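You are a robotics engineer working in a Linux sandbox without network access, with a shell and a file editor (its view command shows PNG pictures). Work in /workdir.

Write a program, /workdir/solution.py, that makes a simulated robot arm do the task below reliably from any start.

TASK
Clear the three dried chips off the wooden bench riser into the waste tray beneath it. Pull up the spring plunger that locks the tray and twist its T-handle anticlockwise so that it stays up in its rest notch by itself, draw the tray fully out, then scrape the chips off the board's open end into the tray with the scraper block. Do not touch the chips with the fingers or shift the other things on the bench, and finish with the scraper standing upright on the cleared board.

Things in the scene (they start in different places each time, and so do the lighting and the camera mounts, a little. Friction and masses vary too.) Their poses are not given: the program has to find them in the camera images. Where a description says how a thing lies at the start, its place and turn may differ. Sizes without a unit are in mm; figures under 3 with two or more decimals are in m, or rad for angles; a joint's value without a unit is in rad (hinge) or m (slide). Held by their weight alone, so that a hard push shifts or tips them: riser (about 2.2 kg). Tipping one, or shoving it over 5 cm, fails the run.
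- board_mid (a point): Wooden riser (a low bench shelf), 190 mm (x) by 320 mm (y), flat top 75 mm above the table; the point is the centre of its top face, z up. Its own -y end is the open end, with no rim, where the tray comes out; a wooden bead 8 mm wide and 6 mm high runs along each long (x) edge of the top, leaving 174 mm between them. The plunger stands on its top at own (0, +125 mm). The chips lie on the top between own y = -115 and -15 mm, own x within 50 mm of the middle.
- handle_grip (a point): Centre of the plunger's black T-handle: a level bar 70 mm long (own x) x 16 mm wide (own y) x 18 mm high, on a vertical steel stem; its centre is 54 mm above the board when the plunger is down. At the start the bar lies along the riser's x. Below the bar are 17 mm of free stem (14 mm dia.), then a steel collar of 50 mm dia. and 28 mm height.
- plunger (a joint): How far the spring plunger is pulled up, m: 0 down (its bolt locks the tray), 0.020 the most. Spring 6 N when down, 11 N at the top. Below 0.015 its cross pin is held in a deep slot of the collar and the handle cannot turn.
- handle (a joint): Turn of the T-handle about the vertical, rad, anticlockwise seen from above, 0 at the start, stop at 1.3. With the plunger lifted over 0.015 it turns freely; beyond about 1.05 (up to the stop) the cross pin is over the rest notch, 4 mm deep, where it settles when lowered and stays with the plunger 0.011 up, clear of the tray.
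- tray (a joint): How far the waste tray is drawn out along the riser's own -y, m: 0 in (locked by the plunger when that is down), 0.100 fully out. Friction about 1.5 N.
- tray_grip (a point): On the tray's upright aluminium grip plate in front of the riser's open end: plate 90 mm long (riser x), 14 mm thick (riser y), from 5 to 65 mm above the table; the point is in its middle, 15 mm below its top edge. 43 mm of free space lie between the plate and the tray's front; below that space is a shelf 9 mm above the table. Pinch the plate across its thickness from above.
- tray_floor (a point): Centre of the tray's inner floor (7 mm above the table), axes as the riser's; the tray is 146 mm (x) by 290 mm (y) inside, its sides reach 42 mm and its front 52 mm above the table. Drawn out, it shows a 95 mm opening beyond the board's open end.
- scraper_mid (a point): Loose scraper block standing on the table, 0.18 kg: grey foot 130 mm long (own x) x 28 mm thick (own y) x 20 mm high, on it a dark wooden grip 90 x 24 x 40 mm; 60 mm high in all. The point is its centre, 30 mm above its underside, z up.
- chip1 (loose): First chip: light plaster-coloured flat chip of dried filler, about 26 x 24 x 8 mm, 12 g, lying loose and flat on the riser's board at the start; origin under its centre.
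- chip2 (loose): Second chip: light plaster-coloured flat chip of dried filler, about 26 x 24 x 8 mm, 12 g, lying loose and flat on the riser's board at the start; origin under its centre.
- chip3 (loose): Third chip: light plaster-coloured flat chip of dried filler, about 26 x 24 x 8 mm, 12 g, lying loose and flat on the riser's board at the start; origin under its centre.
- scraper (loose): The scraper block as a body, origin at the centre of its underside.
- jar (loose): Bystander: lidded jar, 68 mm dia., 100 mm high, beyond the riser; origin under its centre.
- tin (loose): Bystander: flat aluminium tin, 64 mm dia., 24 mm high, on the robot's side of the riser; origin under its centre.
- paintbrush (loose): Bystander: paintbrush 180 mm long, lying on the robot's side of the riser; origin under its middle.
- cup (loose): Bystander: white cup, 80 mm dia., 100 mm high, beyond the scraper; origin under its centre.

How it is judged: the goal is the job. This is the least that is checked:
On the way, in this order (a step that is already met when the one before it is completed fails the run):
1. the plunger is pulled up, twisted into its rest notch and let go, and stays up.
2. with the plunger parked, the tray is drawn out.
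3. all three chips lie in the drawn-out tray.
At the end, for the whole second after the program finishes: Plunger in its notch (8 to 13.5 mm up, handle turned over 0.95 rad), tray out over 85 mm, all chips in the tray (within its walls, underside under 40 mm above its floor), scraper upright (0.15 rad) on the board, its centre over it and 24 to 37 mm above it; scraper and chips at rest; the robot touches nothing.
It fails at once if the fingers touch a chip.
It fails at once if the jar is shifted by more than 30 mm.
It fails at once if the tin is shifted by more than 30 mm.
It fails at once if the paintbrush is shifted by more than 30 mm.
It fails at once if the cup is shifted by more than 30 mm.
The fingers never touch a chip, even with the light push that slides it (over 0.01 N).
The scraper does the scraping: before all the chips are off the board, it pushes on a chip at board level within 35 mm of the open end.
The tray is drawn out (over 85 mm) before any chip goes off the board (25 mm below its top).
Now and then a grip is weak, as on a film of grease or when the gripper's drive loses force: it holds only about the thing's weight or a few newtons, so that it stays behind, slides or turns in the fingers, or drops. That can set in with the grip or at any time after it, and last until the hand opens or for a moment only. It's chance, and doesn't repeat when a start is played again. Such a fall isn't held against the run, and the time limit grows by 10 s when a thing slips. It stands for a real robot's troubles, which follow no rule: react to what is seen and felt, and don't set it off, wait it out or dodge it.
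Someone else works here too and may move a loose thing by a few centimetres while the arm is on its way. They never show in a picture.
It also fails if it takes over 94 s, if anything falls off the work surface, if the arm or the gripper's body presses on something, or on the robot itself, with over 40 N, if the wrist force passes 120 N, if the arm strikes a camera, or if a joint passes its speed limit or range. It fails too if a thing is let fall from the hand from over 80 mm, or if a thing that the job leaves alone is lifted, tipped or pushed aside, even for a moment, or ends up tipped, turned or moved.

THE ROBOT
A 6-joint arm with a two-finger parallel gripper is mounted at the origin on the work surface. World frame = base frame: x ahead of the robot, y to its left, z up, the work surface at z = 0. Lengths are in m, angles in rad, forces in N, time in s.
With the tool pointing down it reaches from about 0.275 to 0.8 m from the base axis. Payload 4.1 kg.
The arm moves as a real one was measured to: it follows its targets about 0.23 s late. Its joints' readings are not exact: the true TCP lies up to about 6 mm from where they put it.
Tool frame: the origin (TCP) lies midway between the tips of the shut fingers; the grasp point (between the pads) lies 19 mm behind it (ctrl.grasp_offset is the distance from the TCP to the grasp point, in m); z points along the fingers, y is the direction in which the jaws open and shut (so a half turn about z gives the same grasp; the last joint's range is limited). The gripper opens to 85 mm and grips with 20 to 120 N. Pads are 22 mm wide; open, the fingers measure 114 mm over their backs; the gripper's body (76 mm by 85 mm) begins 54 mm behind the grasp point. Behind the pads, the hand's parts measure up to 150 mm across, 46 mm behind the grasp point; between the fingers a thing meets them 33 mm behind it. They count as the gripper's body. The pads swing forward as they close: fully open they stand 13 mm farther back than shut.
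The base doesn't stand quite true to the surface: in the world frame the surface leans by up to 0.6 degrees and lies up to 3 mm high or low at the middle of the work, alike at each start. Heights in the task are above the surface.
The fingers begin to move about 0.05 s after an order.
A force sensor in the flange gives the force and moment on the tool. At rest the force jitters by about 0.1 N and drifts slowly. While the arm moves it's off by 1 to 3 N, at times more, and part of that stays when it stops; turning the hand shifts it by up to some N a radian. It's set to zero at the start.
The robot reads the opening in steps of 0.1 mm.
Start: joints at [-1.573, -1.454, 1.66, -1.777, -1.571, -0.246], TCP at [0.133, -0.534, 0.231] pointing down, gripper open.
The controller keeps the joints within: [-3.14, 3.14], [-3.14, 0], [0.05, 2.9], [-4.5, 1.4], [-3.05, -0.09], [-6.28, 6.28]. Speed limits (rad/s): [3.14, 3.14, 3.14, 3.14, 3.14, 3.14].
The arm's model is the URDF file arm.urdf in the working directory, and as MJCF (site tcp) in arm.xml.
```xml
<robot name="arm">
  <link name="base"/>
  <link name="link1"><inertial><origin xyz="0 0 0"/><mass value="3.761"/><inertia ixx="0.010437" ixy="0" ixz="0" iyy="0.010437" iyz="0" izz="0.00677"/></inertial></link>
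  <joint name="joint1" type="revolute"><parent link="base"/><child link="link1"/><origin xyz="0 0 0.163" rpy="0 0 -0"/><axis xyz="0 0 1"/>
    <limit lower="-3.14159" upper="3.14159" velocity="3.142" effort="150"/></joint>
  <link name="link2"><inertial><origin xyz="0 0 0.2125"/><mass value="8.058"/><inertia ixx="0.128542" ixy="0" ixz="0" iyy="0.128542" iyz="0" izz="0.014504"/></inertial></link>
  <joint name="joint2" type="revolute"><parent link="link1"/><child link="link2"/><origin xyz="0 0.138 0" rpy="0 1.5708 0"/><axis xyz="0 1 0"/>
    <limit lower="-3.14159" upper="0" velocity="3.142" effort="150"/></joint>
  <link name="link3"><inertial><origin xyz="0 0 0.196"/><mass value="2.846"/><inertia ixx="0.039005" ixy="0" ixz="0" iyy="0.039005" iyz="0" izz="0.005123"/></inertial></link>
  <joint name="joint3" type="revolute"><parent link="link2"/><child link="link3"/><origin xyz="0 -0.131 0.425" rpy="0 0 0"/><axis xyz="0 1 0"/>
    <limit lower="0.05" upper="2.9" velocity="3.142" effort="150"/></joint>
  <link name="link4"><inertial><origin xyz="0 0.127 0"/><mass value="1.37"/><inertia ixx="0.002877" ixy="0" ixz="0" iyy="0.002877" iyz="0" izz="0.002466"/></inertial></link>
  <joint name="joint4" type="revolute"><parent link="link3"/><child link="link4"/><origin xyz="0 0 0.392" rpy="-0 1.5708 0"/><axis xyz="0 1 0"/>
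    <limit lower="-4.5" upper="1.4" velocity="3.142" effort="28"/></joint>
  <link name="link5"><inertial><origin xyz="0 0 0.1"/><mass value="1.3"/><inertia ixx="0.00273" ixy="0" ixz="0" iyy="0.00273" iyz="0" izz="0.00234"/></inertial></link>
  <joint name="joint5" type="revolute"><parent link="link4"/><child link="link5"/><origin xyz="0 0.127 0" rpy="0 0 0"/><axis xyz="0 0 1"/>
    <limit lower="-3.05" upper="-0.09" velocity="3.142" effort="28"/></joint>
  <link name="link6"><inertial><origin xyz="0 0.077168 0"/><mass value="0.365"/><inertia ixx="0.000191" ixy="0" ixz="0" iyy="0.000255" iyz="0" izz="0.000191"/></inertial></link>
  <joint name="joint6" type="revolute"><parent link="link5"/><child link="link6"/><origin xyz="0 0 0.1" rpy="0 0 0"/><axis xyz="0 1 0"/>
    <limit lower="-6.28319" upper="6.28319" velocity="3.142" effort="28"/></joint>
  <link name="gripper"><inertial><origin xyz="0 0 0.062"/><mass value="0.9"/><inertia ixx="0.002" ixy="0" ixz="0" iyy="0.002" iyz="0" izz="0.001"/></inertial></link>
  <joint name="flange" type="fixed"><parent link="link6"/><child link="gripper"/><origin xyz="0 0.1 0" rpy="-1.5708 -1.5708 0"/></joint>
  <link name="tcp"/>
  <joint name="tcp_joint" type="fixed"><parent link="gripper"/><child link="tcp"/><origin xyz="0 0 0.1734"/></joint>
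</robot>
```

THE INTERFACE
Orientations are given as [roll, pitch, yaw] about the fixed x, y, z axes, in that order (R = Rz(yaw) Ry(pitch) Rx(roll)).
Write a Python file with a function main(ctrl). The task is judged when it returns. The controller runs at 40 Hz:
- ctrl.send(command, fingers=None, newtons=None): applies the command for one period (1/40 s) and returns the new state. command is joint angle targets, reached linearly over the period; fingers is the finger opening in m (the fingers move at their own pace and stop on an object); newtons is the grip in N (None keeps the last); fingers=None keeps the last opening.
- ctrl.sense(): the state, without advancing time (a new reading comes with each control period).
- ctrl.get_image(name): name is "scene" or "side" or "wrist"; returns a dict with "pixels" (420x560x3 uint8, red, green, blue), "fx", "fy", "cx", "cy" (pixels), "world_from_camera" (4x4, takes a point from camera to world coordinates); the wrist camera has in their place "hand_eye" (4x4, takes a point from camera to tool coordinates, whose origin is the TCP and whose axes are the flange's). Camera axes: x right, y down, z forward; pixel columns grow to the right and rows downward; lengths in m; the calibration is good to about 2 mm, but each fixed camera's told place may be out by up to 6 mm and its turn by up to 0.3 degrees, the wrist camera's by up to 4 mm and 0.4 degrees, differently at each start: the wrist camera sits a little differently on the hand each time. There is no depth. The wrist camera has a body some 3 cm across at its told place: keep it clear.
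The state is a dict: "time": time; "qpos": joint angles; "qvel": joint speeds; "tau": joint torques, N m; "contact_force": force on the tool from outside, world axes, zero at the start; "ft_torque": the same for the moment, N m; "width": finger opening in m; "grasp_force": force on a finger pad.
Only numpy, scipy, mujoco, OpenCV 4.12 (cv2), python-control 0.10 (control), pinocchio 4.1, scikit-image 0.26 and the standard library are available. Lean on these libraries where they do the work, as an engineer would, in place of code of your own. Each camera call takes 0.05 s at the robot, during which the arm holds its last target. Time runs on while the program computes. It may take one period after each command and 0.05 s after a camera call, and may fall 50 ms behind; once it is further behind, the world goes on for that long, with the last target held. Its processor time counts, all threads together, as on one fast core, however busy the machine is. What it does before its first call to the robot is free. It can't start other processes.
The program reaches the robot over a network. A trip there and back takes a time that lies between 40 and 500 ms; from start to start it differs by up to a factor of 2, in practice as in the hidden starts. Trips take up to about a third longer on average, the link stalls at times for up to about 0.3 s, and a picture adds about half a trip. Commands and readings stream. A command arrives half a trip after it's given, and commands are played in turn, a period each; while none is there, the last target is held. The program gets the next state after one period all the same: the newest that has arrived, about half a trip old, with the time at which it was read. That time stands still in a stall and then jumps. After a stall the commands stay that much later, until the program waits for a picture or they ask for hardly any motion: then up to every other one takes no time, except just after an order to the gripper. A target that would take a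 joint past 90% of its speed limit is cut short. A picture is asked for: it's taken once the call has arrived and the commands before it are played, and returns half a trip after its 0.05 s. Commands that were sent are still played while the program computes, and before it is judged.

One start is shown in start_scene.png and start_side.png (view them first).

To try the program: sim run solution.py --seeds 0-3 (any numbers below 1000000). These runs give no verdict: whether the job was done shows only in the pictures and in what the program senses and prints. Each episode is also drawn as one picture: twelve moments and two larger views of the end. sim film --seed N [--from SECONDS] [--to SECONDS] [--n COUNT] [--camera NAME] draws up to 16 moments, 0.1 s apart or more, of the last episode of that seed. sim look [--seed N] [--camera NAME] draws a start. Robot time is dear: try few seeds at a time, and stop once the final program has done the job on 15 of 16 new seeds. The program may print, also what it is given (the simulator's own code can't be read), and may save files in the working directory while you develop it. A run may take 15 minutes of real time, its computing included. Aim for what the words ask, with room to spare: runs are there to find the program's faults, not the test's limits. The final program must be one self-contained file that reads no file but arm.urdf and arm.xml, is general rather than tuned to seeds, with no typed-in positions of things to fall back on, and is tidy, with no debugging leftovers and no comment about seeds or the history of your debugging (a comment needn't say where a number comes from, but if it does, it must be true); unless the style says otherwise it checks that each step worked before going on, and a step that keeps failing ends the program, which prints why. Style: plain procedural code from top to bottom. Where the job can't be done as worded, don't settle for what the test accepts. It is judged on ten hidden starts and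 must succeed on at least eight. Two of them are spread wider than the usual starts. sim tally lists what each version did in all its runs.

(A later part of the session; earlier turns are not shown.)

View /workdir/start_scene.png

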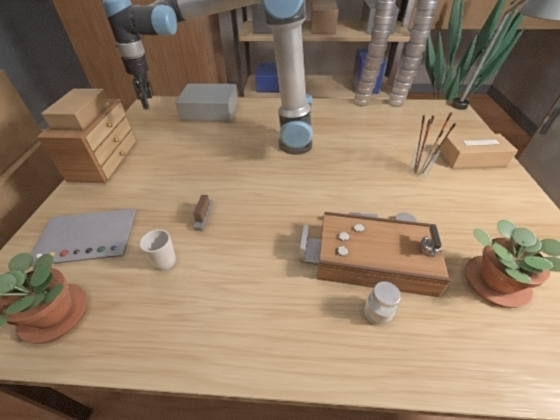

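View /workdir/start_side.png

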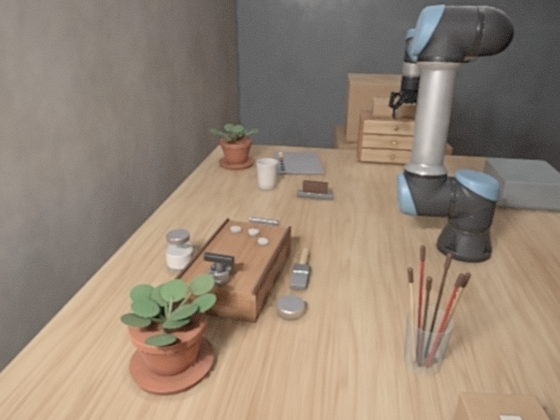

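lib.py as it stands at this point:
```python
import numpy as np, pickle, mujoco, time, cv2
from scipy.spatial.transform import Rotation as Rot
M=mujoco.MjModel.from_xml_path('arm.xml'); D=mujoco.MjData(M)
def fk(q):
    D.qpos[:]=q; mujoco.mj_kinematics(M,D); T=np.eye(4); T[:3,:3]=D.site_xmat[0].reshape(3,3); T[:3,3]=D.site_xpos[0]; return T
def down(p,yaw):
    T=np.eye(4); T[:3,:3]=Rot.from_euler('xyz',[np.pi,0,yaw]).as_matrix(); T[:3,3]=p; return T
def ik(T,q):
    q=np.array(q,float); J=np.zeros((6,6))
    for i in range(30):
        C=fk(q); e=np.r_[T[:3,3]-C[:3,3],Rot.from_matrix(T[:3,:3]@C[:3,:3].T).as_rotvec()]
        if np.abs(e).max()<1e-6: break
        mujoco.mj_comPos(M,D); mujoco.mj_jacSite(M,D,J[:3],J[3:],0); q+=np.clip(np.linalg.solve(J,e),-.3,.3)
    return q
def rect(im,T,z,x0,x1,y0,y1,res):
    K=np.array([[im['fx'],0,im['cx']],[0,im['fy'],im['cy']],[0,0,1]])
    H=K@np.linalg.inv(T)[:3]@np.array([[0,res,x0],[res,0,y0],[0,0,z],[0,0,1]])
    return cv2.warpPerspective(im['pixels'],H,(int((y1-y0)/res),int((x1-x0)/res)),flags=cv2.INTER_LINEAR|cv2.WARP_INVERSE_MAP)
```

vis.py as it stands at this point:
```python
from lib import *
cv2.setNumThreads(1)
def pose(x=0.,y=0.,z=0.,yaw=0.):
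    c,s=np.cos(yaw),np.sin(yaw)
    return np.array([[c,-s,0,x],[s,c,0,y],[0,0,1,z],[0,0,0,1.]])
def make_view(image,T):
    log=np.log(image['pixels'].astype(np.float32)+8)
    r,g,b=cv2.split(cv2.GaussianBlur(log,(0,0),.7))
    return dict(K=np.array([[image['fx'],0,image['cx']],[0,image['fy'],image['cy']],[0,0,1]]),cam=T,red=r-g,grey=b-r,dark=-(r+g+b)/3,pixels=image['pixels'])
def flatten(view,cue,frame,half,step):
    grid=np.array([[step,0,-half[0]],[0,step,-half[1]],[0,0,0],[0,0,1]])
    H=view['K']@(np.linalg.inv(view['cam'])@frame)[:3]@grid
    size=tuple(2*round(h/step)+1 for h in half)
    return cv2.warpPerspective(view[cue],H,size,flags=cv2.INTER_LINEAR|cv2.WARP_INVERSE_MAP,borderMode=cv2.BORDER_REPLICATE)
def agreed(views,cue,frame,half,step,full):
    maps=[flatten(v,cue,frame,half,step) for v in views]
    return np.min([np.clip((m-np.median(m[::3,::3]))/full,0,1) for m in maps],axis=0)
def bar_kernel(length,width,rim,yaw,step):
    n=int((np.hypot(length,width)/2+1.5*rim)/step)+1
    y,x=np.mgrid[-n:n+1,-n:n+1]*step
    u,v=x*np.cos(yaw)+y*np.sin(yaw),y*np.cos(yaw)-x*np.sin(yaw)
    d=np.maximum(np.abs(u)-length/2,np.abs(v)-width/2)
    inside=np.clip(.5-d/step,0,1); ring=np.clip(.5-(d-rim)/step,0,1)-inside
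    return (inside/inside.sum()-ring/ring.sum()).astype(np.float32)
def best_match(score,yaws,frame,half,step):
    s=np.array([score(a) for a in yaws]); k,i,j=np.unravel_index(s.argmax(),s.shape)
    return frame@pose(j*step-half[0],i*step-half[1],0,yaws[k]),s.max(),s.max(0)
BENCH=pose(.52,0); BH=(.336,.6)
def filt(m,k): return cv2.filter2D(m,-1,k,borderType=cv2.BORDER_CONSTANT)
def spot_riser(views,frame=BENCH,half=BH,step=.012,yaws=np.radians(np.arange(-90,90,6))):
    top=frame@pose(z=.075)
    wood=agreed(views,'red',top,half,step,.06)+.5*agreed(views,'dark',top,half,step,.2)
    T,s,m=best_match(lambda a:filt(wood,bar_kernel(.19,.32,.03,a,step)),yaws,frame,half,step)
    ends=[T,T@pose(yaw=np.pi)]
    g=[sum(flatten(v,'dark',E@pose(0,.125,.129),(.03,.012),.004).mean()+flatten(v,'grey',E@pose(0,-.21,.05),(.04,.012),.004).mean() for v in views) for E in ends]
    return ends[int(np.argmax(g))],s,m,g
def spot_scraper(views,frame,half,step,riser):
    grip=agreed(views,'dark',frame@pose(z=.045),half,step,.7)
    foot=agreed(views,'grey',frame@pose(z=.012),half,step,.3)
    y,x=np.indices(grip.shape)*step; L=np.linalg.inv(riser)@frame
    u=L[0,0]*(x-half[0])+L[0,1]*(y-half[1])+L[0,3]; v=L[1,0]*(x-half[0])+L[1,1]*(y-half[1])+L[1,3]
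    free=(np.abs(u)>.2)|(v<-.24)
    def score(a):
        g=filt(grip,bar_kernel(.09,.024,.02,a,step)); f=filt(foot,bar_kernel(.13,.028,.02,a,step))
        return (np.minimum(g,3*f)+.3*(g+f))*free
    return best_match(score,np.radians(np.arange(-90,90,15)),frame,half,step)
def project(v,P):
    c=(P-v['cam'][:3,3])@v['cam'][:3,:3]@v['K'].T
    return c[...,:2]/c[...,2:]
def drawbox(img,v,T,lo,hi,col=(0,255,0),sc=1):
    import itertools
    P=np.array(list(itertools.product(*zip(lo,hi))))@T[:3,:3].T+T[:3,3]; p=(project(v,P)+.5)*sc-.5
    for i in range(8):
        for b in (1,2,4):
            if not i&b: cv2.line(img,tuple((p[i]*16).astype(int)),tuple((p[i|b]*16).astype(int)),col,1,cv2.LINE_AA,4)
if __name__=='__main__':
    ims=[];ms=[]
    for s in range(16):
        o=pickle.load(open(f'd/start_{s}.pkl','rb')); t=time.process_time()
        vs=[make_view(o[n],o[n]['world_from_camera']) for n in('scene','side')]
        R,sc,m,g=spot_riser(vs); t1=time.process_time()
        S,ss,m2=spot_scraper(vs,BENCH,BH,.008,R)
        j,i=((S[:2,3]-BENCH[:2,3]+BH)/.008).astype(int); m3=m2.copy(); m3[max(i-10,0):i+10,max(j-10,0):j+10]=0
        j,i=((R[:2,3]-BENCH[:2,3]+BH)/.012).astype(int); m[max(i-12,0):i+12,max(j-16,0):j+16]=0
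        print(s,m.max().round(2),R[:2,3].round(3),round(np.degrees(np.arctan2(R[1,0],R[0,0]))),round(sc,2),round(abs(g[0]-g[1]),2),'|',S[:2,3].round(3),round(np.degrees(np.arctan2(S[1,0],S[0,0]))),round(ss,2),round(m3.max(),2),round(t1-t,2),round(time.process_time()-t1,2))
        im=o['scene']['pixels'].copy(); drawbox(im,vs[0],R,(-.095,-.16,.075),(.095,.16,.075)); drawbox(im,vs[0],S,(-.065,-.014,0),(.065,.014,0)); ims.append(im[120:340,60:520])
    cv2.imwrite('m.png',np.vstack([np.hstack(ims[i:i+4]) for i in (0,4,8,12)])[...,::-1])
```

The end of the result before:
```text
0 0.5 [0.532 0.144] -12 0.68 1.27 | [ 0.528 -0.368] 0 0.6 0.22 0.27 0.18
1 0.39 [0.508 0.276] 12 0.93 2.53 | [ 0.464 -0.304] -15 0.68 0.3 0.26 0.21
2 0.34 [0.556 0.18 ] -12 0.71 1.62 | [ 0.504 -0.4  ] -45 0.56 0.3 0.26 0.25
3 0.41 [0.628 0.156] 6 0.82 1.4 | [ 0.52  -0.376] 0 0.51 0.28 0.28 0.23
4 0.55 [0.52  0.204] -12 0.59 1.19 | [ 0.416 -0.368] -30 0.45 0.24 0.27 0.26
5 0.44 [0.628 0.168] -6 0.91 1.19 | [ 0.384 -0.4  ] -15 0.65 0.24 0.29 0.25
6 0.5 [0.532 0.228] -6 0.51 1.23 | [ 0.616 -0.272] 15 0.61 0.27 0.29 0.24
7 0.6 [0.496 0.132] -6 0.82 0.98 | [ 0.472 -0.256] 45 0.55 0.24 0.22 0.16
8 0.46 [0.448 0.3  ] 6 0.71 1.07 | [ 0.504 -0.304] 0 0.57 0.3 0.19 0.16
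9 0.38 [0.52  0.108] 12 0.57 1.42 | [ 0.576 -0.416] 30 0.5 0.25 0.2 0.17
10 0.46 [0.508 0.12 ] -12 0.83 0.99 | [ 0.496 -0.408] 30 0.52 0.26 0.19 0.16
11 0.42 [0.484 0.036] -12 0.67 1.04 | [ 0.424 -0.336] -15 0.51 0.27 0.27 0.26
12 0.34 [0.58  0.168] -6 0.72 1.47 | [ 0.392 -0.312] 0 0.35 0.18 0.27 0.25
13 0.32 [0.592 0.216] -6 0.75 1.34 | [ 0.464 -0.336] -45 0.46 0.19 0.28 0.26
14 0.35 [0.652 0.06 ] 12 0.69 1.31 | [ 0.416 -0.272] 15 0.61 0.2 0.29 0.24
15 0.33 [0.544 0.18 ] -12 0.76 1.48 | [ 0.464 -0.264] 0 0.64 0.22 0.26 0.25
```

```bash
cd /workdir; python - <<'E'
s=open('vis.py').read()
a=s.index('def spot_riser'); b=s.index('def spot_scraper')
s=s[:a]+'''def spot_riser(views,frame=BENCH,half=BH,step=.012):
    top=frame@pose(z=.075)
    wood=agreed(views,'red',top,half,step,.06)+.5*agreed(views,'dark',top,half,step,.2)
    spot=bar_kernel(.04,.04,.03,0,step)
    plunger=filt(agreed(views,'grey',frame@pose(z=.105),half,step,.3),spot)
    plate=filt(agreed(views,'grey',frame@pose(z=.05),half,step,.3),spot)
    def at(m,y,a):
        return cv2.warpAffine(m,np.array([[1,0,y*np.sin(a)/step],[0,1,-y*np.cos(a)/step]]),m.shape[::-1])
    T,s,m=best_match(lambda a:filt(wood,bar_kernel(.19,.32,.03,a,step))+.5*at(plunger,.125,a)+.5*at(plate,-.21,a),np.radians(np.arange(-90,91,6)),frame,half,step)
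    return T,s,m,[0,0]
'''+s[b:]
open('vis.py','w').write(s)
t=open('cap3.py').read()
open('cap3.py','w').write(open('lib.py').read()+s[s.index('\n'):s.index('if __name__')]+t[t.index('def main'):])
E
python vis.py;  sim run cap3.py --seeds 2,6,9,11; ls d/c3*
```

```text
0 0.64 [0.532 0.144] -12 0.97 0 | [ 0.528 -0.368] 0 0.6 0.22 0.29 0.22
1 0.51 [0.508 0.276] 12 1.21 0 | [ 0.464 -0.304] -15 0.68 0.3 0.33 0.23
2 0.54 [0.556 0.18 ] -12 1.09 0 | [ 0.504 -0.4  ] -45 0.56 0.3 0.31 0.25
3 0.63 [0.616 0.156] 0 1.04 0 | [ 0.52  -0.376] 0 0.51 0.28 0.33 0.26
4 0.67 [0.52  0.192] -12 0.89 0 | [ 0.416 -0.368] -30 0.45 0.24 0.32 0.25
5 0.62 [0.628 0.168] -6 1.15 0 | [ 0.384 -0.4  ] -15 0.65 0.24 0.33 0.26
6 0.54 [0.52  0.228] -6 0.72 0 | [ 0.616 -0.272] 15 0.61 0.27 0.32 0.24
7 0.73 [0.496 0.132] -6 1.08 0 | [ 0.472 -0.256] 45 0.55 0.24 0.29 0.23
8 0.6 [0.448 0.3  ] 6 0.85 0 | [ 0.504 -0.304] 0 0.57 0.3 0.32 0.25
9 0.57 [0.532 0.108] 6 0.82 0 | [ 0.576 -0.416] 30 0.5 0.25 0.31 0.26
10 0.57 [0.508 0.12 ] -12 1.02 0 | [ 0.496 -0.408] 30 0.52 0.26 0.33 0.21
11 0.6 [0.484 0.036] -12 0.9 0 | [ 0.424 -0.336] -15 0.51 0.27 0.33 0.23
12 0.52 [0.58  0.168] -6 0.99 0 | [ 0.392 -0.312] 0 0.35 0.18 0.3 0.19
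13 0.61 [0.592 0.216] -6 1.02 0 | [ 0.464 -0.336] -45 0.46 0.19 0.2 0.18
14 0.54 [0.652 0.06 ] 12 0.87 0 | [ 0.416 -0.272] 15 0.61 0.2 0.24 0.2
15 0.53 [0.544 0.18 ] -12 1.05 0 | [ 0.464 -0.264] 0 0.64 0.22 0.21 0.14
seed 2: ran (17.44 s, 0.12 s of it while the program computed)
  peaks (forces smoothed over 0.04 s; joint_speed as a share of its limit): {'wrist_N': 1.96, 'joint_speed': 0.87}; upsets: ['scraper was moved 19 mm at 3.5 s']
  printed:
    0.625
    [0.0168 0.0064 0.0017 0.0003 0.     0.0001 0.    ]
    [0.0289 0.0124 0.0042 0.0013 0.0003 0.0001 0.    ]
    [0.2109 0.0937 0.0335 0.0115 0.0039 0.0012 0.0004]
    [0.0456 0.0182 0.0059 0.0017 0.0004 0.0001 0.0001]
    [0.0205 0.0085 0.0028 0.0008 0.0002 0.     0.    ]
    [0.1712 0.0761 0.0292 0.0112 0.0044 0.0018 0.0007]
    [1.352e-01 5.700e-02 1.960e-02 6.300e-03 1.900e-03 5.000e-04 1.000e-04]
    [0.0319 0.013  0.0043 0.0013 0.0003 0.0001 0.0001]
seed 6: ran (17.47 s, 0.12 s of it while the program computed)
  peaks (forces smoothed over 0.04 s; joint_speed as a share of its limit): {'wrist_N': 1.96, 'joint_speed': 0.89}
  printed:
    0.6417
    [0.0226 0.0085 0.0023 0.0006 0.0001 0.0001 0.0001]
    [0.0284 0.0122 0.0041 0.0013 0.0003 0.0001 0.    ]
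    [0.2121 0.0943 0.0338 0.0117 0.004  0.0013 0.0004]
    [0.0859 0.0381 0.0153 0.0063 0.0027 0.0012 0.0005]
    [0.0211 0.0088 0.0029 0.0009 0.0003 0.     0.    ]
    [0.1712 0.0761 0.0292 0.0112 0.0044 0.0018 0.0007]
    [1.352e-01 5.700e-02 1.960e-02 6.300e-03 1.900e-03 5.000e-04 1.000e-04]
    [0.0329 0.0135 0.0044 0.0013 0.0003 0.0001 0.0001]
seed 9: ran (16.53 s, 0.17 s of it while the program computed)
  peaks (forces smoothed over 0.04 s; joint_speed as a share of its limit): {'wrist_N': 1.97, 'joint_speed': 0.89}; upsets: ['scraper was moved 22 mm at 3.2 s']
  printed:
    0.5333
    [0.0216 0.008  0.0025 0.0007 0.0001 0.0001 0.    ]
    [0.0137 0.0047 0.0015 0.0004 0.0001 0.     0.    ]
    [1.045e-01 3.810e-02 1.310e-02 4.500e-03 1.500e-03 4.000e-04 1.000e-04]
    [0.0469 0.0196 0.0083 0.0036 0.0016 0.0008 0.0004]
    [0.0103 0.0035 0.0011 0.0003 0.     0.     0.    ]
    [0.0841 0.0325 0.0124 0.0049 0.002  0.0008 0.0003]
    [0.0635 0.0222 0.0072 0.0022 0.0006 0.0001 0.    ]
    [0.015  0.005  0.0015 0.0004 0.0001 0.0001 0.    ]
seed 11: ran (17.03 s, 0.23 s of it while the program computed)
  peaks (forces smoothed over 0.04 s; joint_speed as a share of its limit): {'wrist_N': 1.96, 'joint_speed': 0.88}
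  printed:
    0.6667
    [0.0104 0.0035 0.0009 0.0002 0.     0.     0.    ]
    [0.024  0.0091 0.0029 0.0009 0.0002 0.     0.    ]
    [0.1526 0.0609 0.0211 0.0073 0.0024 0.0008 0.0002]
    [0.035  0.0126 0.0039 0.0011 0.0002 0.     0.0001]
    [0.0176 0.0065 0.002  0.0006 0.0001 0.     0.    ]
    [0.1221 0.0502 0.019  0.0074 0.0029 0.0012 0.0005]
    [0.0948 0.0361 0.0119 0.0038 0.0011 0.0002 0.    ]
    [0.0257 0.0093 0.0028 0.0007 0.0001 0.0001 0.0001]
seed 2 drawn, picture: /workdir/pics/film_25_2.png
seed 6 drawn, picture: /workdir/pics/film_25_6.png
seed 9 drawn, picture: /workdir/pics/film_25_9.png
seed 11 drawn, picture: /workdir/pics/film_25_11.png
4 run
d/c3_020052.pkl
d/c3_164670.pkl
d/c3_170394.pkl
d/c3_259153.pkl
```

```bash
cd /workdir; mv d/c3_020052.pkl d/c3_6.pkl; mv d/c3_164670.pkl d/c3_9.pkl; mv d/c3_170394.pkl d/c3_2.pkl; mv d/c3_259153.pkl d/c3_11.pkl; python -c "
from lib import *
cols=[]
for s in (2,6,9,11):
    o=pickle.load(open(f'd/c3_{s}.pkl','rb'))[0]
    cols.append(np.vstack([cv2.resize(o[i]['pixels'],None,fx=.8,fy=.8,interpolation=cv2.INTER_AREA) for i in (2,3,5,6,8,9)]))
cv2.imwrite('m.png',np.hstack(cols)[...,::-1])
"
```

View /workdir/m.png

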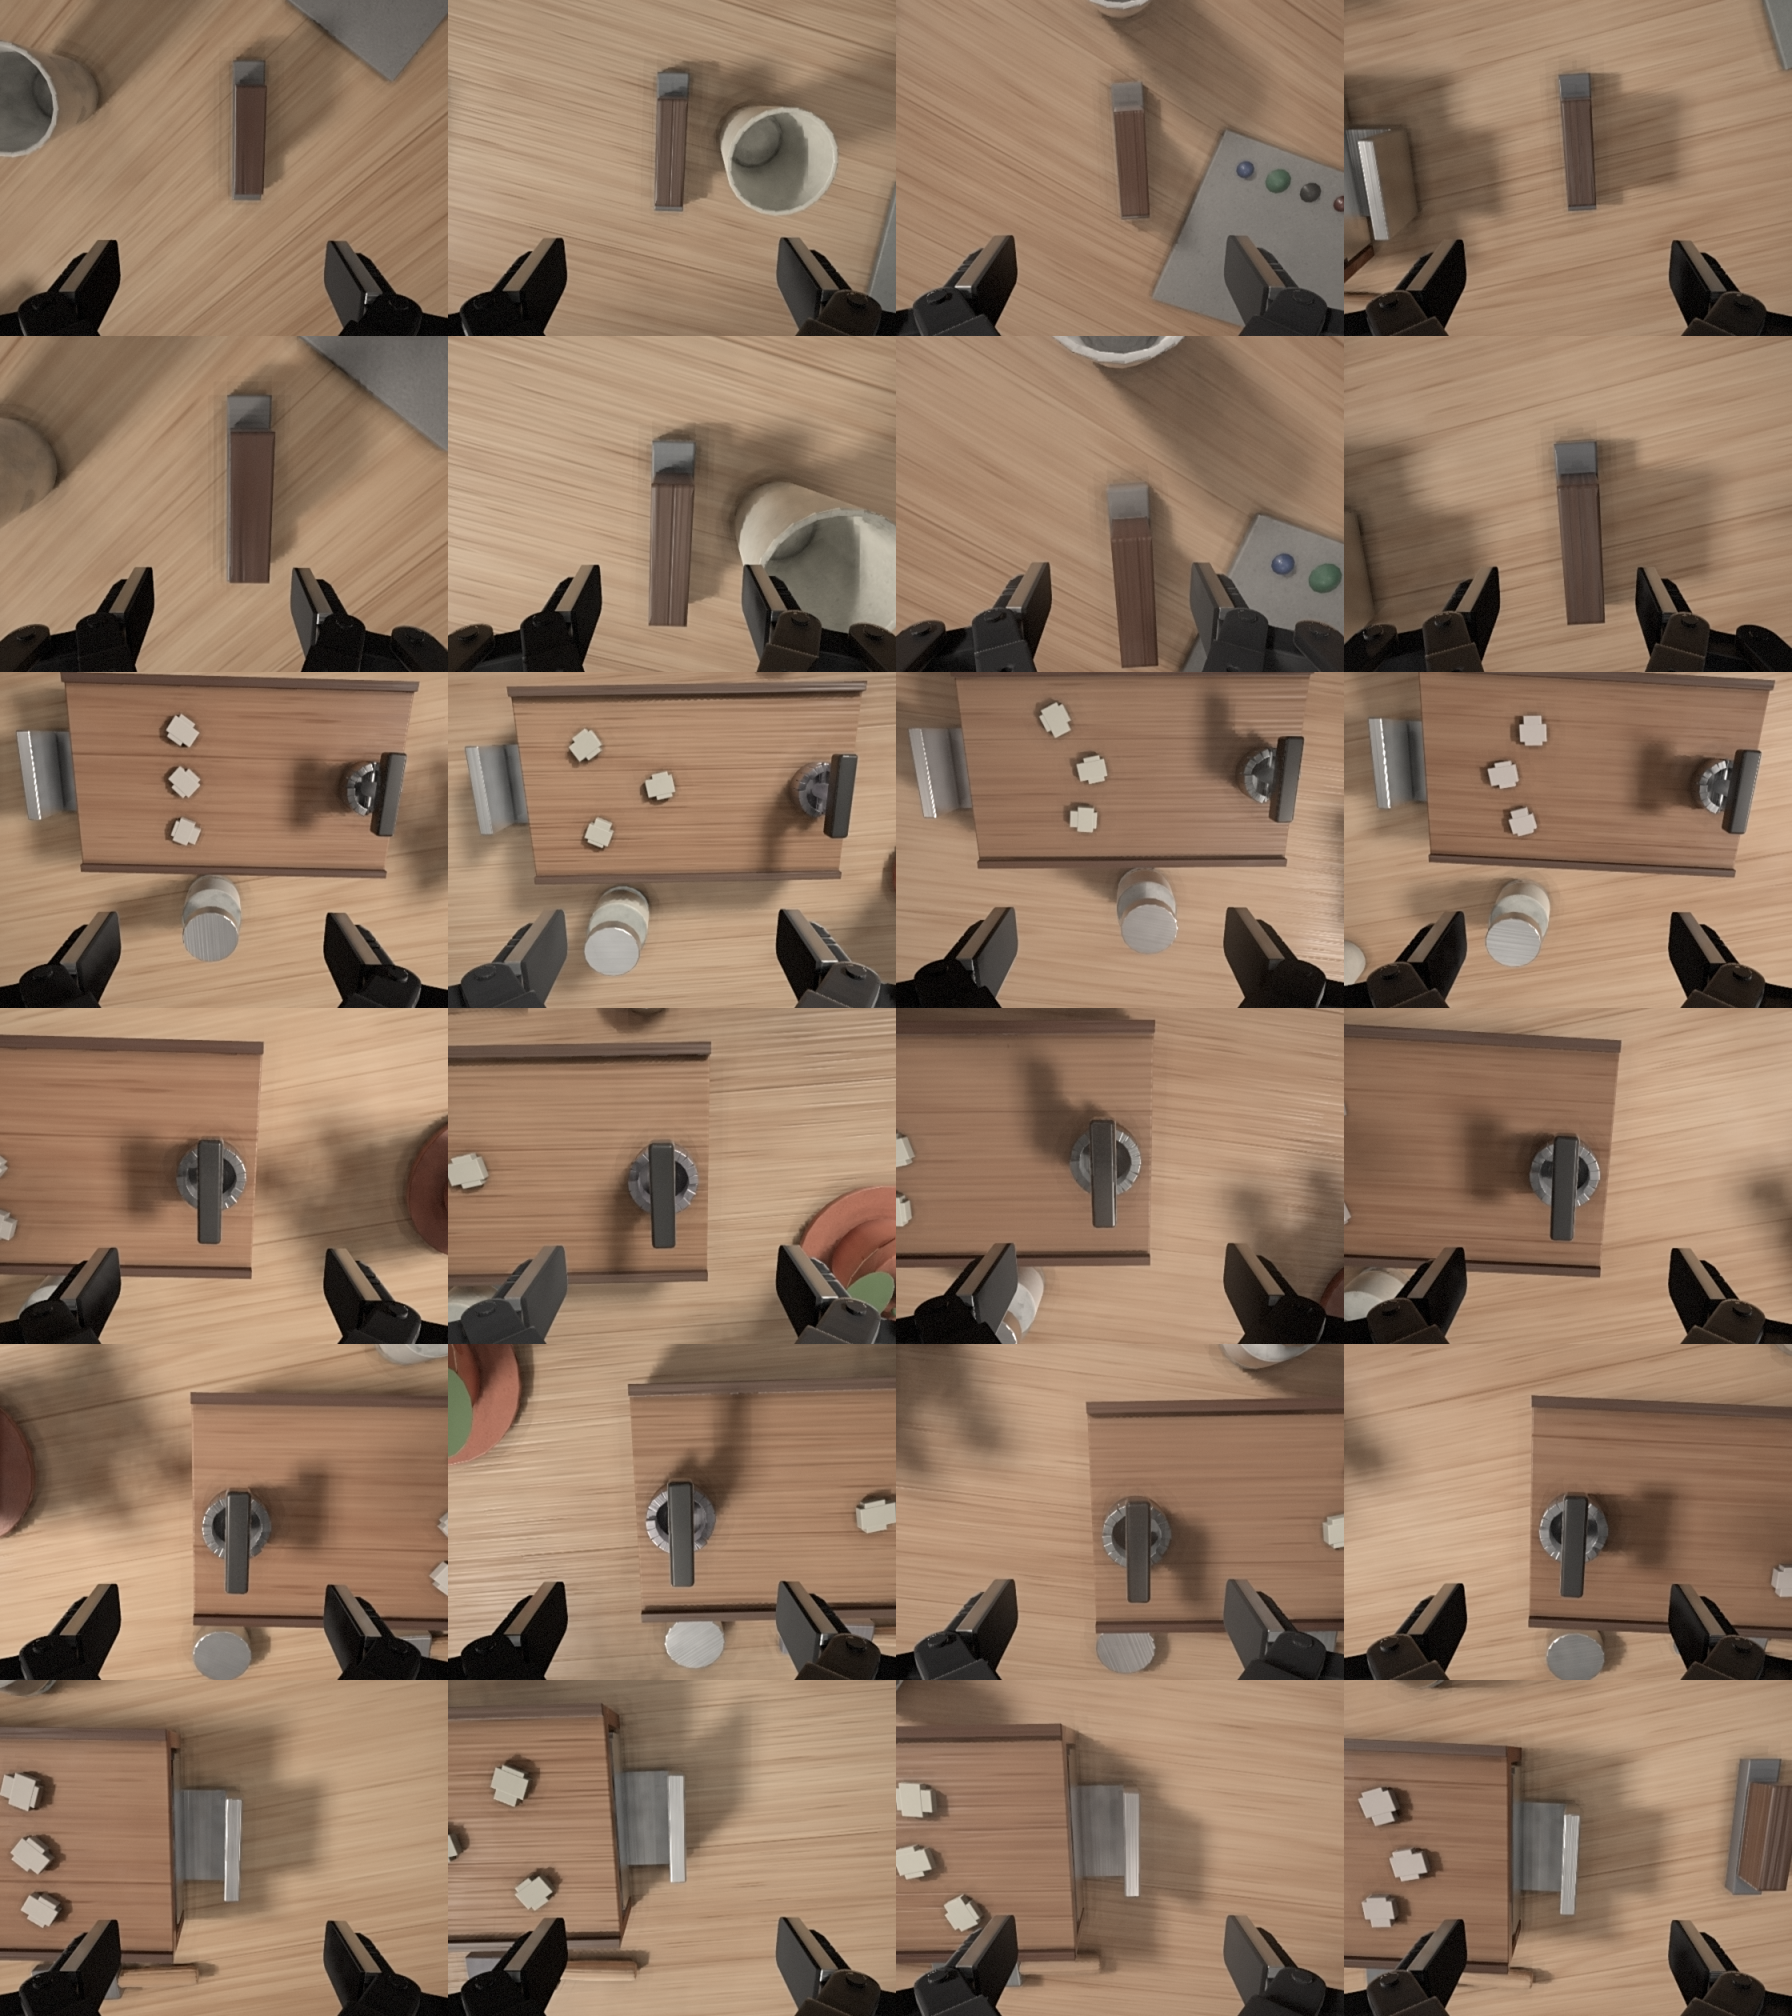

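```bash
cd /workdir; cat > fit.py <<'E'
from vis import *
import itertools
from scipy.optimize import least_squares
from scipy.ndimage import map_coordinates
def shift(p):
    T=np.eye(4); T[:3,:3]=Rot.from_rotvec(p[3:6]).as_matrix(); T[:3,3]=p[:3]; return T
def apply(T,P): return np.asarray(P)@T[:3,:3].T+T[:3,3]
def corners(box): return np.array(list(itertools.product(*zip(*box))))
def proj(K,cam,P):
    c=(P-cam[:3,3])@cam[:3,:3]@K.T
    return c[...,:2]/c[...,2:]
def wrist_view(im,mount=np.eye(4)):
    eye=im['hand_eye']@mount; v=make_view(im,fk(im['q'])@eye); v['tool']=fk(im['q']); v['eye']=eye
    w=im['w']/2; back=.013*(w/.0425)**2
    hidden=np.zeros(im['pixels'].shape[:2],np.uint8)
    for s in(-1,1):
        for box in (((-.016,s*(w-.003),-back-.04),(.016,s*(w+.018),-back+.004)),((-.022,s*(w-.016),-back-.1),(.022,s*(w+.045),-back-.036))):
            cv2.fillConvexPoly(hidden,cv2.convexHull(proj(v['K'],eye,corners(box)).astype(np.int32)),1)
    v['seen']=1-hidden.astype(np.float32)
    return v
def outline(box,eye,spacing):
    lo,hi=np.array(box); out=[]
    for a in range(3):
        b,c=(a+1)%3,(a+2)%3
        for sb,sc in itertools.product((0,1),repeat=2):
            fb=eye[b]>hi[b] if sb else eye[b]<lo[b]; fc=eye[c]>hi[c] if sc else eye[c]<lo[c]
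            if fb==fc: continue
            n=int((hi[a]-lo[a])/spacing+.3)
            for t in (np.arange(n)+.5)/max(n,1):
                p=np.zeros(6); p[a],p[b],p[c]=lo[a]+t*(hi[a]-lo[a]),box[sb][b],box[sc][c]; p[3+a]=1; out.append(p)
    out=np.reshape(out,(-1,6)); return out[:,:3],out[:,3:]
def blocked(P,eye,box):
    d=eye-P+1e-9; t=(np.array(box)[:,None]-P)/d
    return t.min(0).max(1).clip(0.002)<t.max(0).min(1)
def find_edges(view,cam,frame,part,others,reach):
    box,cues,spacing=part
    eye=apply(np.linalg.inv(frame),cam[:3,3])
    P,along=outline(box,eye,spacing)
    ok=np.ones(len(P),bool)
    for F,b in others:
        L=np.linalg.inv(F); ok&=~blocked(apply(L@frame,P),apply(L,cam[:3,3]),b)
    K=view['K']; uv=proj(K,cam,apply(frame,P)); t=proj(K,cam,apply(frame,P+along*.001))-uv
    t/=np.linalg.norm(t,axis=1,keepdims=True); n=t[:,::-1]*[1,-1]
    n*=np.sign(np.sum(n*(uv-proj(K,cam,apply(frame,np.mean(box,0)))),1))[:,None]
    steps=np.arange(-reach-1,reach+2.)
    grid=(uv[:,None,None]+steps[:,None,None]*n[:,None,None]+np.arange(-3,4,1.5)[:,None]*t[:,None,None]).astype(np.float32).reshape(len(P),-1,2)
    def samp(c): return cv2.remap(view[c],grid,None,cv2.INTER_LINEAR,borderMode=cv2.BORDER_REPLICATE if c!='seen' else cv2.BORDER_CONSTANT).reshape(len(P),len(steps),-1).mean(2)
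    drop=sum(w*np.maximum(-np.gradient(samp(c),axis=1),0) for c,w in cues.items())
    drop*=samp('seen')>.99
    k=(drop*np.exp(-.5*(steps/reach)**2))[:,1:-1].argmax(1)+1; i=np.arange(len(P))
    a,b,c=drop[i,k-1],drop[i,k],drop[i,k+1]
    ok&=samp('seen')[:,len(steps)//2]>.99; tried=ok.sum()
    ok&=(b>.04)&(b>=a)&(b>=c)
    off=steps[k]+.5*(a-c)/(a-2*b+c-1e-9)
    return P[ok],(uv+off[:,None]*n)[ok],n[ok],tried
def fit(views,parts,place,sigma,reaches,dbg=None):
    """place(p)->(mount, frames)"""
    p=np.zeros(len(sigma))
    for reach in reaches:
        mount,frames=place(p); found=[]; tried=0
        for v in views:
            for j,part in enumerate(parts):
                others=[(frames[k],o[0]) for k,o in enumerate(parts) if k!=j]
                P,uv,n,c=find_edges(v,v['cam']@mount,frames[j],part,others,reach); found.append((v,j,P,uv,n)); tried+=c
        def miss(p):
            mount,frames=place(p)
            return np.concatenate([np.sum((proj(v['K'],v['cam']@mount,apply(frames[j],P))-uv)*n,1) for v,j,P,uv,n in found])
        scale=reach/4
        def res(u):
            r=miss(u*sigma)/scale
            return np.r_[np.sign(r)*np.sqrt(np.log1p(r*r))*.7,u]
        p=least_squares(res,p/sigma,max_nfev=8,diff_step=None).x*sigma
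    r=miss(p)
    if dbg is not None: dbg.append((found,r))
    return p,np.sum(np.abs(r)<1.5)/max(tried,1)
BOARD=(((-.095,-.16,.065),(.095,.16,.075)),dict(dark=1,red=3),.015)
BEADS=[(((x-.004,-.16,.075),(x+.004,.16,.081)),dict(dark=1),.015) for x in(-.091,.091)]
BAR=(((-.035,-.008,-.0085),(.035,.008,.0085)),dict(dark=1,grey=.5),.004)
PLATE=(((-.045,-.007,.005),(.045,.007,.065)),dict(grey=2),.008)
FOOT=(((-.065,-.014,0),(.065,.014,.02)),dict(grey=2,dark=.5),.006)
GRIP=(((-.045,-.012,.02),(.045,.012,.06)),dict(dark=1,red=3),.006)
def show(views,mount,frames,parts,found,sc=2):
    ims=[]
    for v in views:
        im=v['pixels'].copy(); im[v['seen']<.5]//=2; im=cv2.resize(im,None,fx=sc,fy=sc,interpolation=cv2.INTER_CUBIC)
        w=dict(v,cam=v['cam']@mount)
        for F,p in zip(frames,parts): drawbox(im,w,F,*p[0],sc=sc)
        for vv,j,P,uv,n in found:
            if vv is v:
                for a in uv: cv2.circle(im,tuple(((a+.5)*sc-.5).round().astype(int)),1,(255,0,0),-1)
        ims.append(im)
    return ims
if __name__=='__main__':
  np.set_printoptions(precision=2,suppress=True,linewidth=200)
  out=[]
  for s in (2,6,9,11):
    o,R,S=pickle.load(open(f'd/c3_{s}.pkl','rb'))
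    V=[wrist_view(o[i]) for i in (5,6,7,8,9)]
    parts=[BOARD]+BEADS+[BAR]
    def mk(R):
        def place(p):
            F=R@shift(p[:6]); return shift(p[6:12]),[F,F,F,F@pose(0,.125,.129)]
        return place
    sg=np.array([.02,.02,.005,.005,.005,.1]+[.0025]*3+[.004]*3)
    t=time.process_time()
    p,g=fit(V[:1],parts,mk(R),sg*np.r_[np.ones(6),np.ones(6)*.01],(30,16,8,4)); R1=R@shift(p); print(s,p[:6]*1000,g,time.process_time()-t)
    for idx in ([0,3],[1,3],[0,1,2,3,4],[0,1,3]):
        vs=[V[i] for i in idx]; dbg=[]; t=time.process_time()
        p,g=fit(vs,parts,mk(R1),sg,(16,8,4,3),dbg); m,fr=mk(R1)(p)
        print('  ',idx,fr[3][:3,3]*1000,p[3:]*1000,round(g,2),np.median(np.abs(dbg[0][1])).round(2),round(time.process_time()-t,2))
    ims=show(vs,m,fr,parts,dbg[0][0]); out.append(np.hstack([ims[0][:600],ims[2][:600,200:900]]))
  cv2.imwrite('m.png',np.vstack(out[:3])[...,::-1])
E
python fit.py
```

View /workdir/m.png

```text
2 [ -3.98  -9.89  -3.75  -2.12   2.85 -13.48] 0.8026315789473685 0.2596646520000001
   [0, 3] [575.76 293.96 124.88] [-2.54  7.25  1.05  1.25 -2.54 -0.7   0.45 -2.66 -1.51] 0.66 0.32 0.34
   [1, 3] [574.96 294.06 124.78] [-7.49  2.22  1.73  0.87 -1.66 -0.3   2.28 -0.87 -0.43] 0.52 0.5 0.33
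   [0, 1, 2, 3, 4] [575.53 293.81 125.2 ] [-2.31 10.04  9.6   0.45 -2.17 -0.52 -0.32  0.48 -9.45] 0.62 0.35 0.39
   [0, 1, 3] [575.11 294.07 124.54] [-3.5   3.32  4.09  1.15 -1.13 -0.34  4.21 -2.22 -4.01] 0.62 0.34 0.3
6 [ 6.06 -2.61 -9.5  -0.14 -3.51 33.14] 0.5099337748344371 0.12014461500000007
   [0, 3] [533.02 348.43 119.09] [ 0.64 -5.84 -2.57 -2.1  -0.24 -0.19  1.94  2.15  0.92] 0.59 0.41 0.18
   [1, 3] [533.87 346.21 119.8 ] [ 2.59 -3.21 -7.06 -0.22 -1.6  -0.48 -0.73  2.98  0.93] 0.63 0.56 0.18
   [0, 1, 2, 3, 4] [533.32 346.61 123.29] [ 3.95  3.91  3.72  0.66 -3.57 -0.2  -9.12 -1.59 -6.74] 0.55 0.73 0.34
   [0, 1, 3] [533.52 346.55 123.02] [ 3.94  7.56 -3.65  1.82 -2.66  0.   -4.65 -6.5   0.29] 0.51 0.55 0.24
9 [-13.58 -10.33  -1.28   2.64   2.41  20.09] 0.5075757575757576 0.16158284099999953
   [0, 3] [503.94 220.55 124.01] [-2.69  0.95 -1.18 -0.22 -0.12 -1.   -1.22 -4.17 -1.29] 0.53 0.21 0.2
   [1, 3] [503.61 219.48 123.72] [-6.96  0.15 -1.85 -0.12  0.65 -0.71  0.32 -0.23 -0.04] 0.53 0.31 0.2
   [0, 1, 2, 3, 4] [505.49 219.12 127.77] [-1.37 -1.6   1.69  0.68  2.32  0.67  2.58 -3.68 -3.06] 0.56 0.41 0.45
   [0, 1, 3] [505.53 219.52 127.39] [-3.41  0.91  3.91 -1.22  1.96  0.53  1.42  1.73 -3.82] 0.52 0.34 0.3
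11 [ -9.86  -1.87  -3.59   0.51   1.72 -42.17] 0.7883211678832117 0.14225908500000006
   [0, 3] [502.02 156.6  125.22] [-1.39  3.42  0.65 -0.02 -2.23 -0.68  2.47 -2.77 -1.27] 0.7 0.16 0.25
   [1, 3] [501.77 156.58 125.01] [-6.82  4.54 -0.88 -0.62 -2.22 -0.56  1.58  0.2   0.17] 0.62 0.28 0.35
   [0, 1, 2, 3, 4] [502.05 157.08 125.72] [ -3.43   7.89  10.11  -0.22  -4.04  -1.03  -5.03  -0.06 -10.24] 0.68 0.32 0.66
   [0, 1, 3] [501.76 156.6  124.91] [-3.2   4.27  4.09 -0.27 -1.65 -0.53  3.58 -1.67 -4.72] 0.69 0.24 0.41
```

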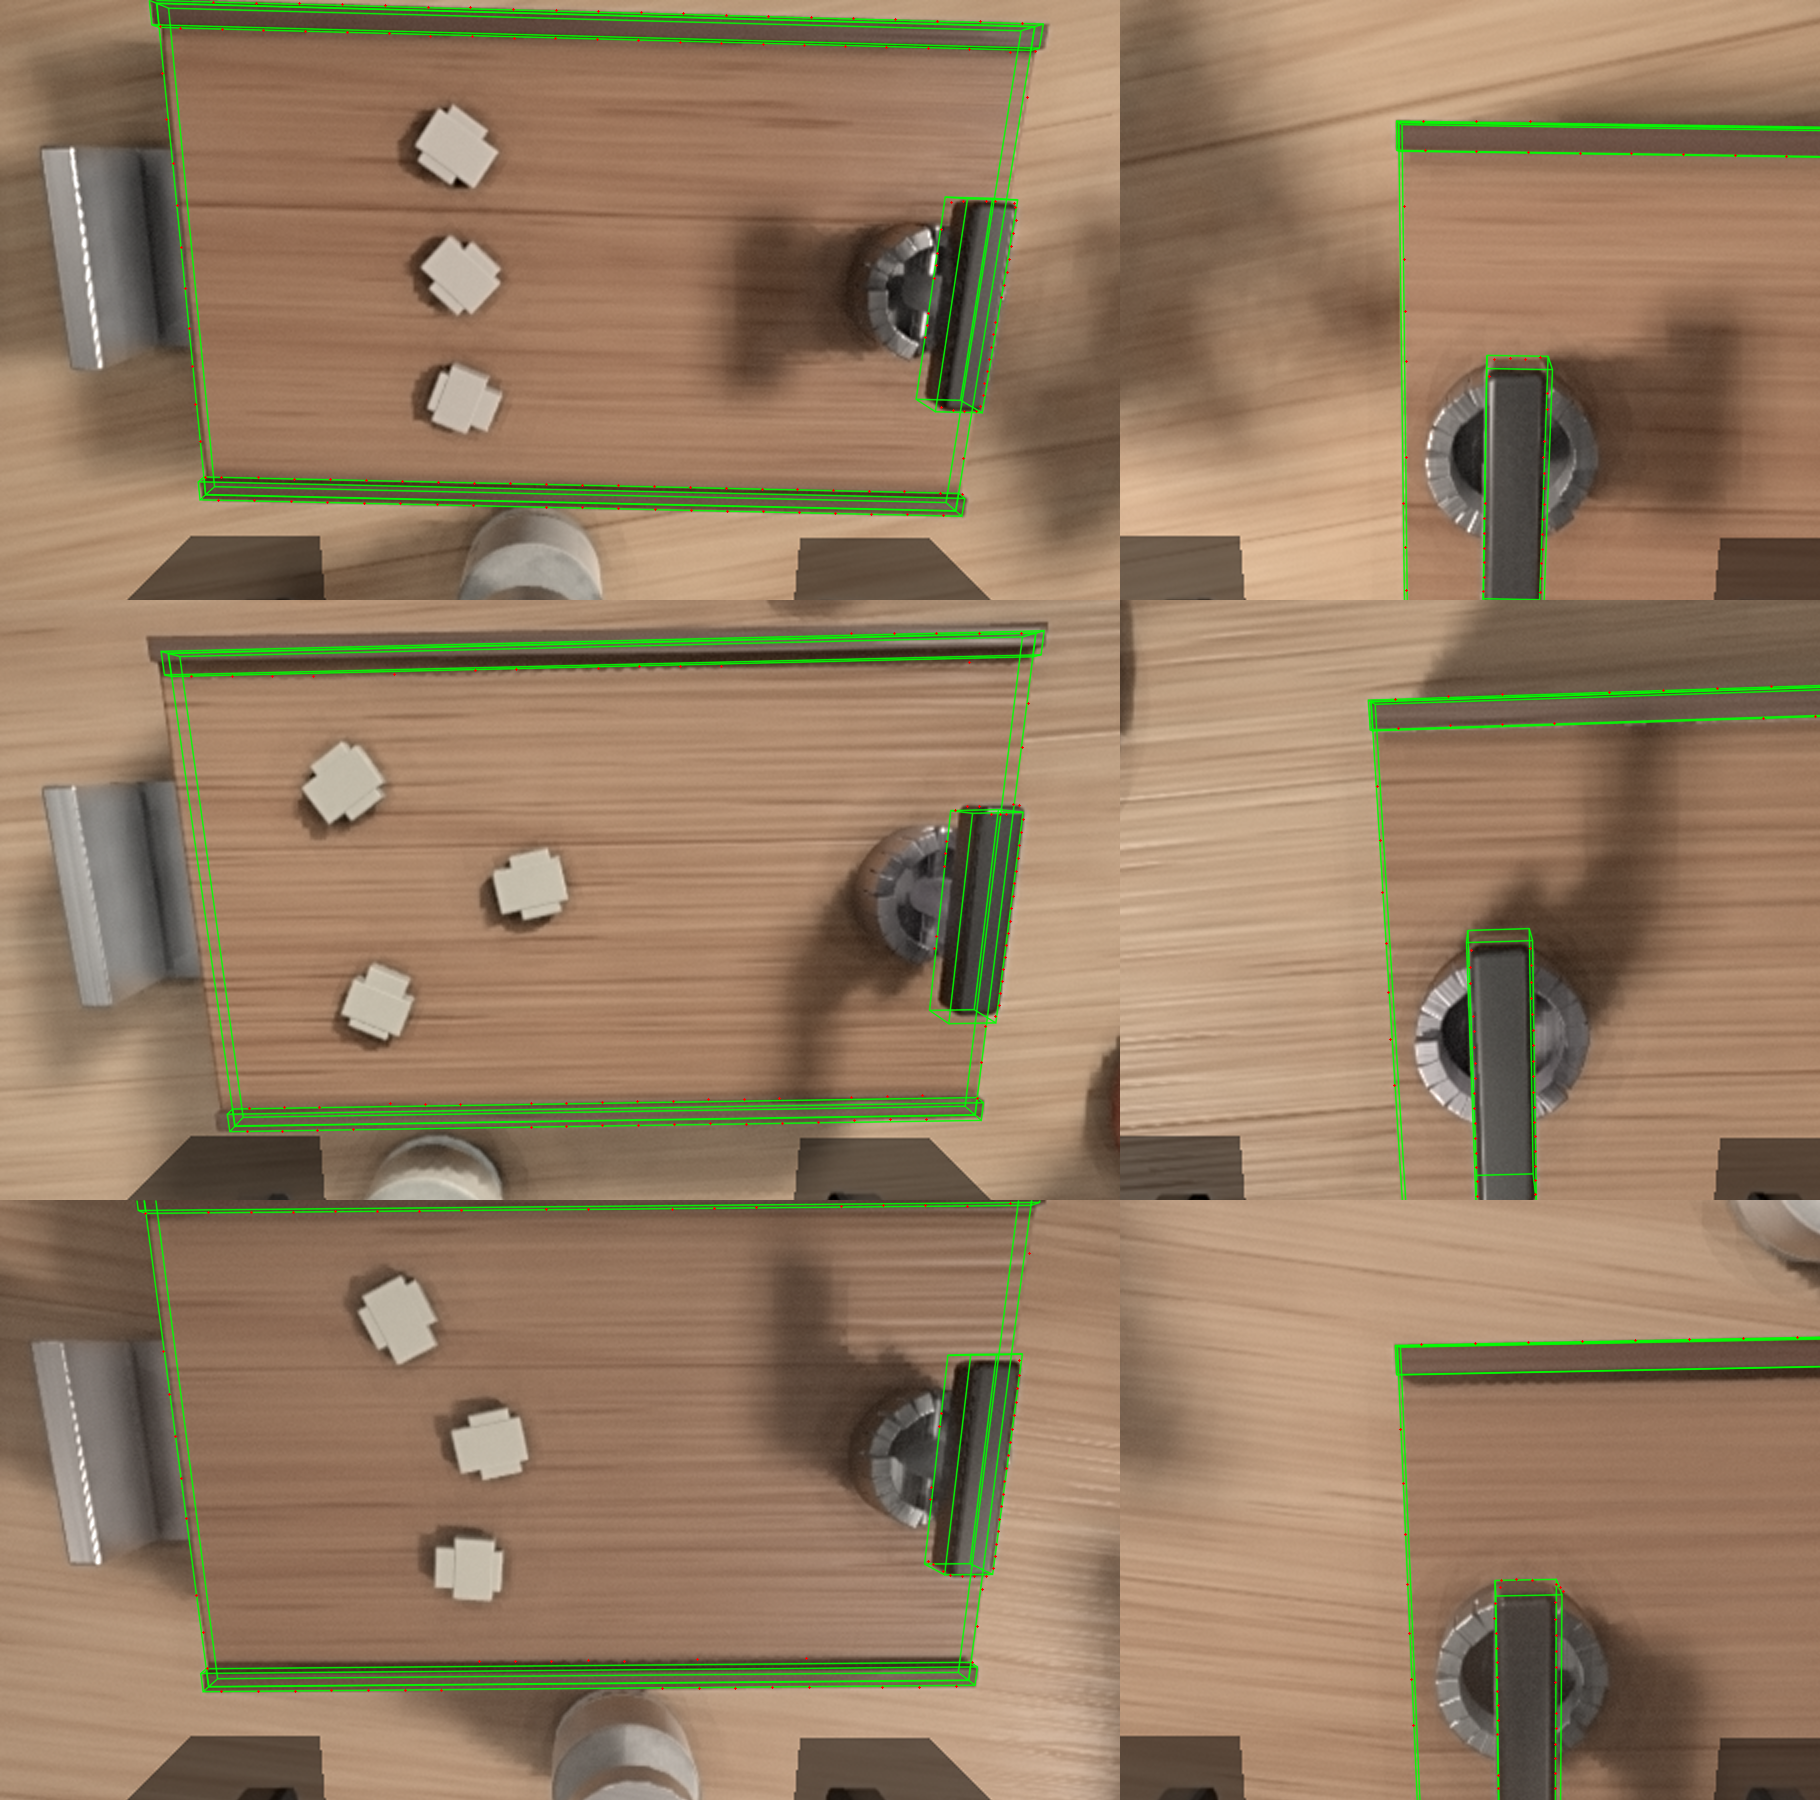

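```bash
cd /workdir; python - <<'E'
s=open('fit.py').read()
s=s.replace("""def outline(box,eye,spacing):
    lo,hi=np.array(box); out=[]
    for a in range(3):""","""def outline(box,eye,spacing):
    lo,hi=np.array(box); out=[]
    for a in range(3):
        if not spacing[a]: continue""").replace("(hi[a]-lo[a])/spacing+.3","(hi[a]-lo[a])/spacing[a]+.3")
s=s.replace("for k,o in enumerate(parts) if k!=j]","for k,o in enumerate(parts) if k!=j and o[2][0]]")
a=s.index('BOARD=');b=s.index('def show')
s=s[:a]+'''BOARD=(((-.087,-.16,.065),(.087,.16,.075)),dict(dark=1,red=4),(.008,0,0))
BEADS=(((-.095,-.16,.075),(.095,.16,.081)),dict(dark=1,red=2),(0,.012,0))
BAR=(((-.0347,-.0078,-.008),(.0347,.0078,.008)),dict(dark=1,grey=.5),(.005,.003,0))
PLATE=(((-.045,-.007,.005),(.045,.007,.065)),dict(grey=2),(.008,.004,0))
FOOT=(((-.065,-.014,0),(.065,.014,.02)),dict(grey=2,dark=.3),(.008,.004,0))
GRIP=(((-.045,-.012,.02),(.045,.012,.06)),dict(dark=1,red=3),(.008,.004,0))
'''+s[b:]
s=s.replace("[BOARD]+BEADS+[BAR]","[BOARD,BEADS,BAR]").replace("[F,F,F,F@","[F,F,F@").replace("fr[3]","fr[2]").replace("ok&=(b>.04)","ok&=(b>.025)")
s=s.replace("    for idx in (","""    rng=np.random.default_rng(0); e=[]
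    for k in range(10):
        Rp=R1@pose(*rng.uniform(-.018,.018,2),.004,rng.uniform(-.1,.1)); p,g=fit(V[:1],parts,mk(Rp),sg*np.r_[1,1,1,.01,.01,1,np.ones(6)*.01],(40,30,16,8,4)); e.append(np.linalg.norm((Rp@shift(p)-R1)[:3,3])*1000)
    print(np.array(e))
    for idx in (""")
open('fit.py','w').write(s)
E
python fit.py
```

```text
2 [ -4.26  -9.61  -3.08  -0.71   4.68 -13.67] 0.8360655737704918 0.10194102299999996
[0.09 0.09 0.08 0.08 0.07 0.03 0.03 0.11 0.07 0.02]
   [0, 3] [575.43 293.28 125.84] [ 1.54  1.97  0.65 -0.97 -2.25 -0.72  0.73  1.65  0.18] 0.73 0.29 0.15
   [1, 3] [575.03 294.29 124.03] [-15.85   1.37   2.01   0.69  -0.91  -0.22   4.57   0.4    0.02] 0.76 0.58 0.15
   [0, 1, 2, 3, 4] [575.36 294.17 124.75] [ -9.09   2.53  11.05   0.86  -2.77  -0.81  -3.5   -1.04 -10.72] 0.69 0.61 0.28
   [0, 1, 3] [575.33 294.1  124.13] [-9.15  4.01  3.99  1.35 -0.78 -0.38  4.79 -3.44 -5.  ] 0.75 0.4 0.22
6 [ 6.09 -6.85 -1.31 -5.1   2.19 53.92] 0.4 0.10947472300000038
[1.79 0.29 0.49 4.2  0.35 0.63 0.64 0.55 0.4  0.52]
   [0, 3] [532.06 346.35 127.46] [ -2.26   4.19 -25.06   0.66   0.74   0.4    2.32  -0.44  -0.14] 0.61 0.35 0.29
   [1, 3] [535.11 346.03 119.67] [  9.03  -0.92 -21.02   0.05  -1.11  -2.55   2.55   2.16   0.6 ] 0.76 0.3 0.3
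   [0, 1, 2, 3, 4] [533.56 346.26 121.39] [  7.69  -8.22 -15.55  -1.06  -1.79  -2.26  -1.78   6.64  -1.56] 0.53 0.63 0.52
   [0, 1, 3] [533.14 346.37 127.16] [ -2.99   4.88 -31.28   0.8   -1.72  -0.39  -3.8   -1.19   4.09] 0.59 0.47 0.36
9 [-13.57 -10.26  -0.71   1.03   6.47  18.69] 0.7142857142857143 0.18651307900000003
[ 0.05  8.21  0.08 19.26  0.05  0.02  0.02  0.09  0.05  0.03]
   [0, 3] [506.62 220.15 127.13] [-7.26  4.   -0.29  0.33  0.42  0.03 -1.9  -3.65 -1.03] 0.82 0.19 0.28
   [1, 3] [506.01 219.71 126.74] [-9.35  2.1  -1.51 -0.22  1.73  0.39  1.    0.14  0.13] 0.79 0.41 0.28
   [0, 1, 2, 3, 4] [506.03 219.58 127.71] [ -4.84   1.94   9.8    0.22   1.19   0.33  -1.86  -1.57 -10.28] 0.76 0.42 0.51
   [0, 1, 3] [506.05 219.6  127.43] [-5.88  1.79  6.28  0.28  1.2   0.29 -1.16 -2.55 -7.84] 0.77 0.29 0.3
11 [-10.21  -1.58  -2.8    0.13   3.65 -43.77] 0.8018867924528302 0.17633043100000023
[3.19 3.31 3.14 2.1  0.08 3.14 3.45 3.19 3.33 3.19]
   [0, 3] [502.4  156.84 125.36] [-5.19  4.07  1.21  0.22 -2.75 -0.88  0.48 -4.4  -1.89] 0.76 0.18 0.28
   [1, 3] [501.78 156.62 124.19] [-7.77  2.83  0.62  0.3  -0.85 -0.53  5.81 -2.69 -0.86] 0.84 0.34 0.3
   [0, 1, 2, 3, 4] [501.8  156.61 125.33] [ -5.48   2.87  11.47   0.97  -2.95  -0.93  -2.23  -4.88 -11.53] 0.74 0.33 0.51
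   [0, 1, 3] [501.73 156.6  124.84] [-6.56  2.31  6.53  1.32 -1.67 -0.64  2.88 -6.74 -7.44] 0.81 0.31 0.36
```

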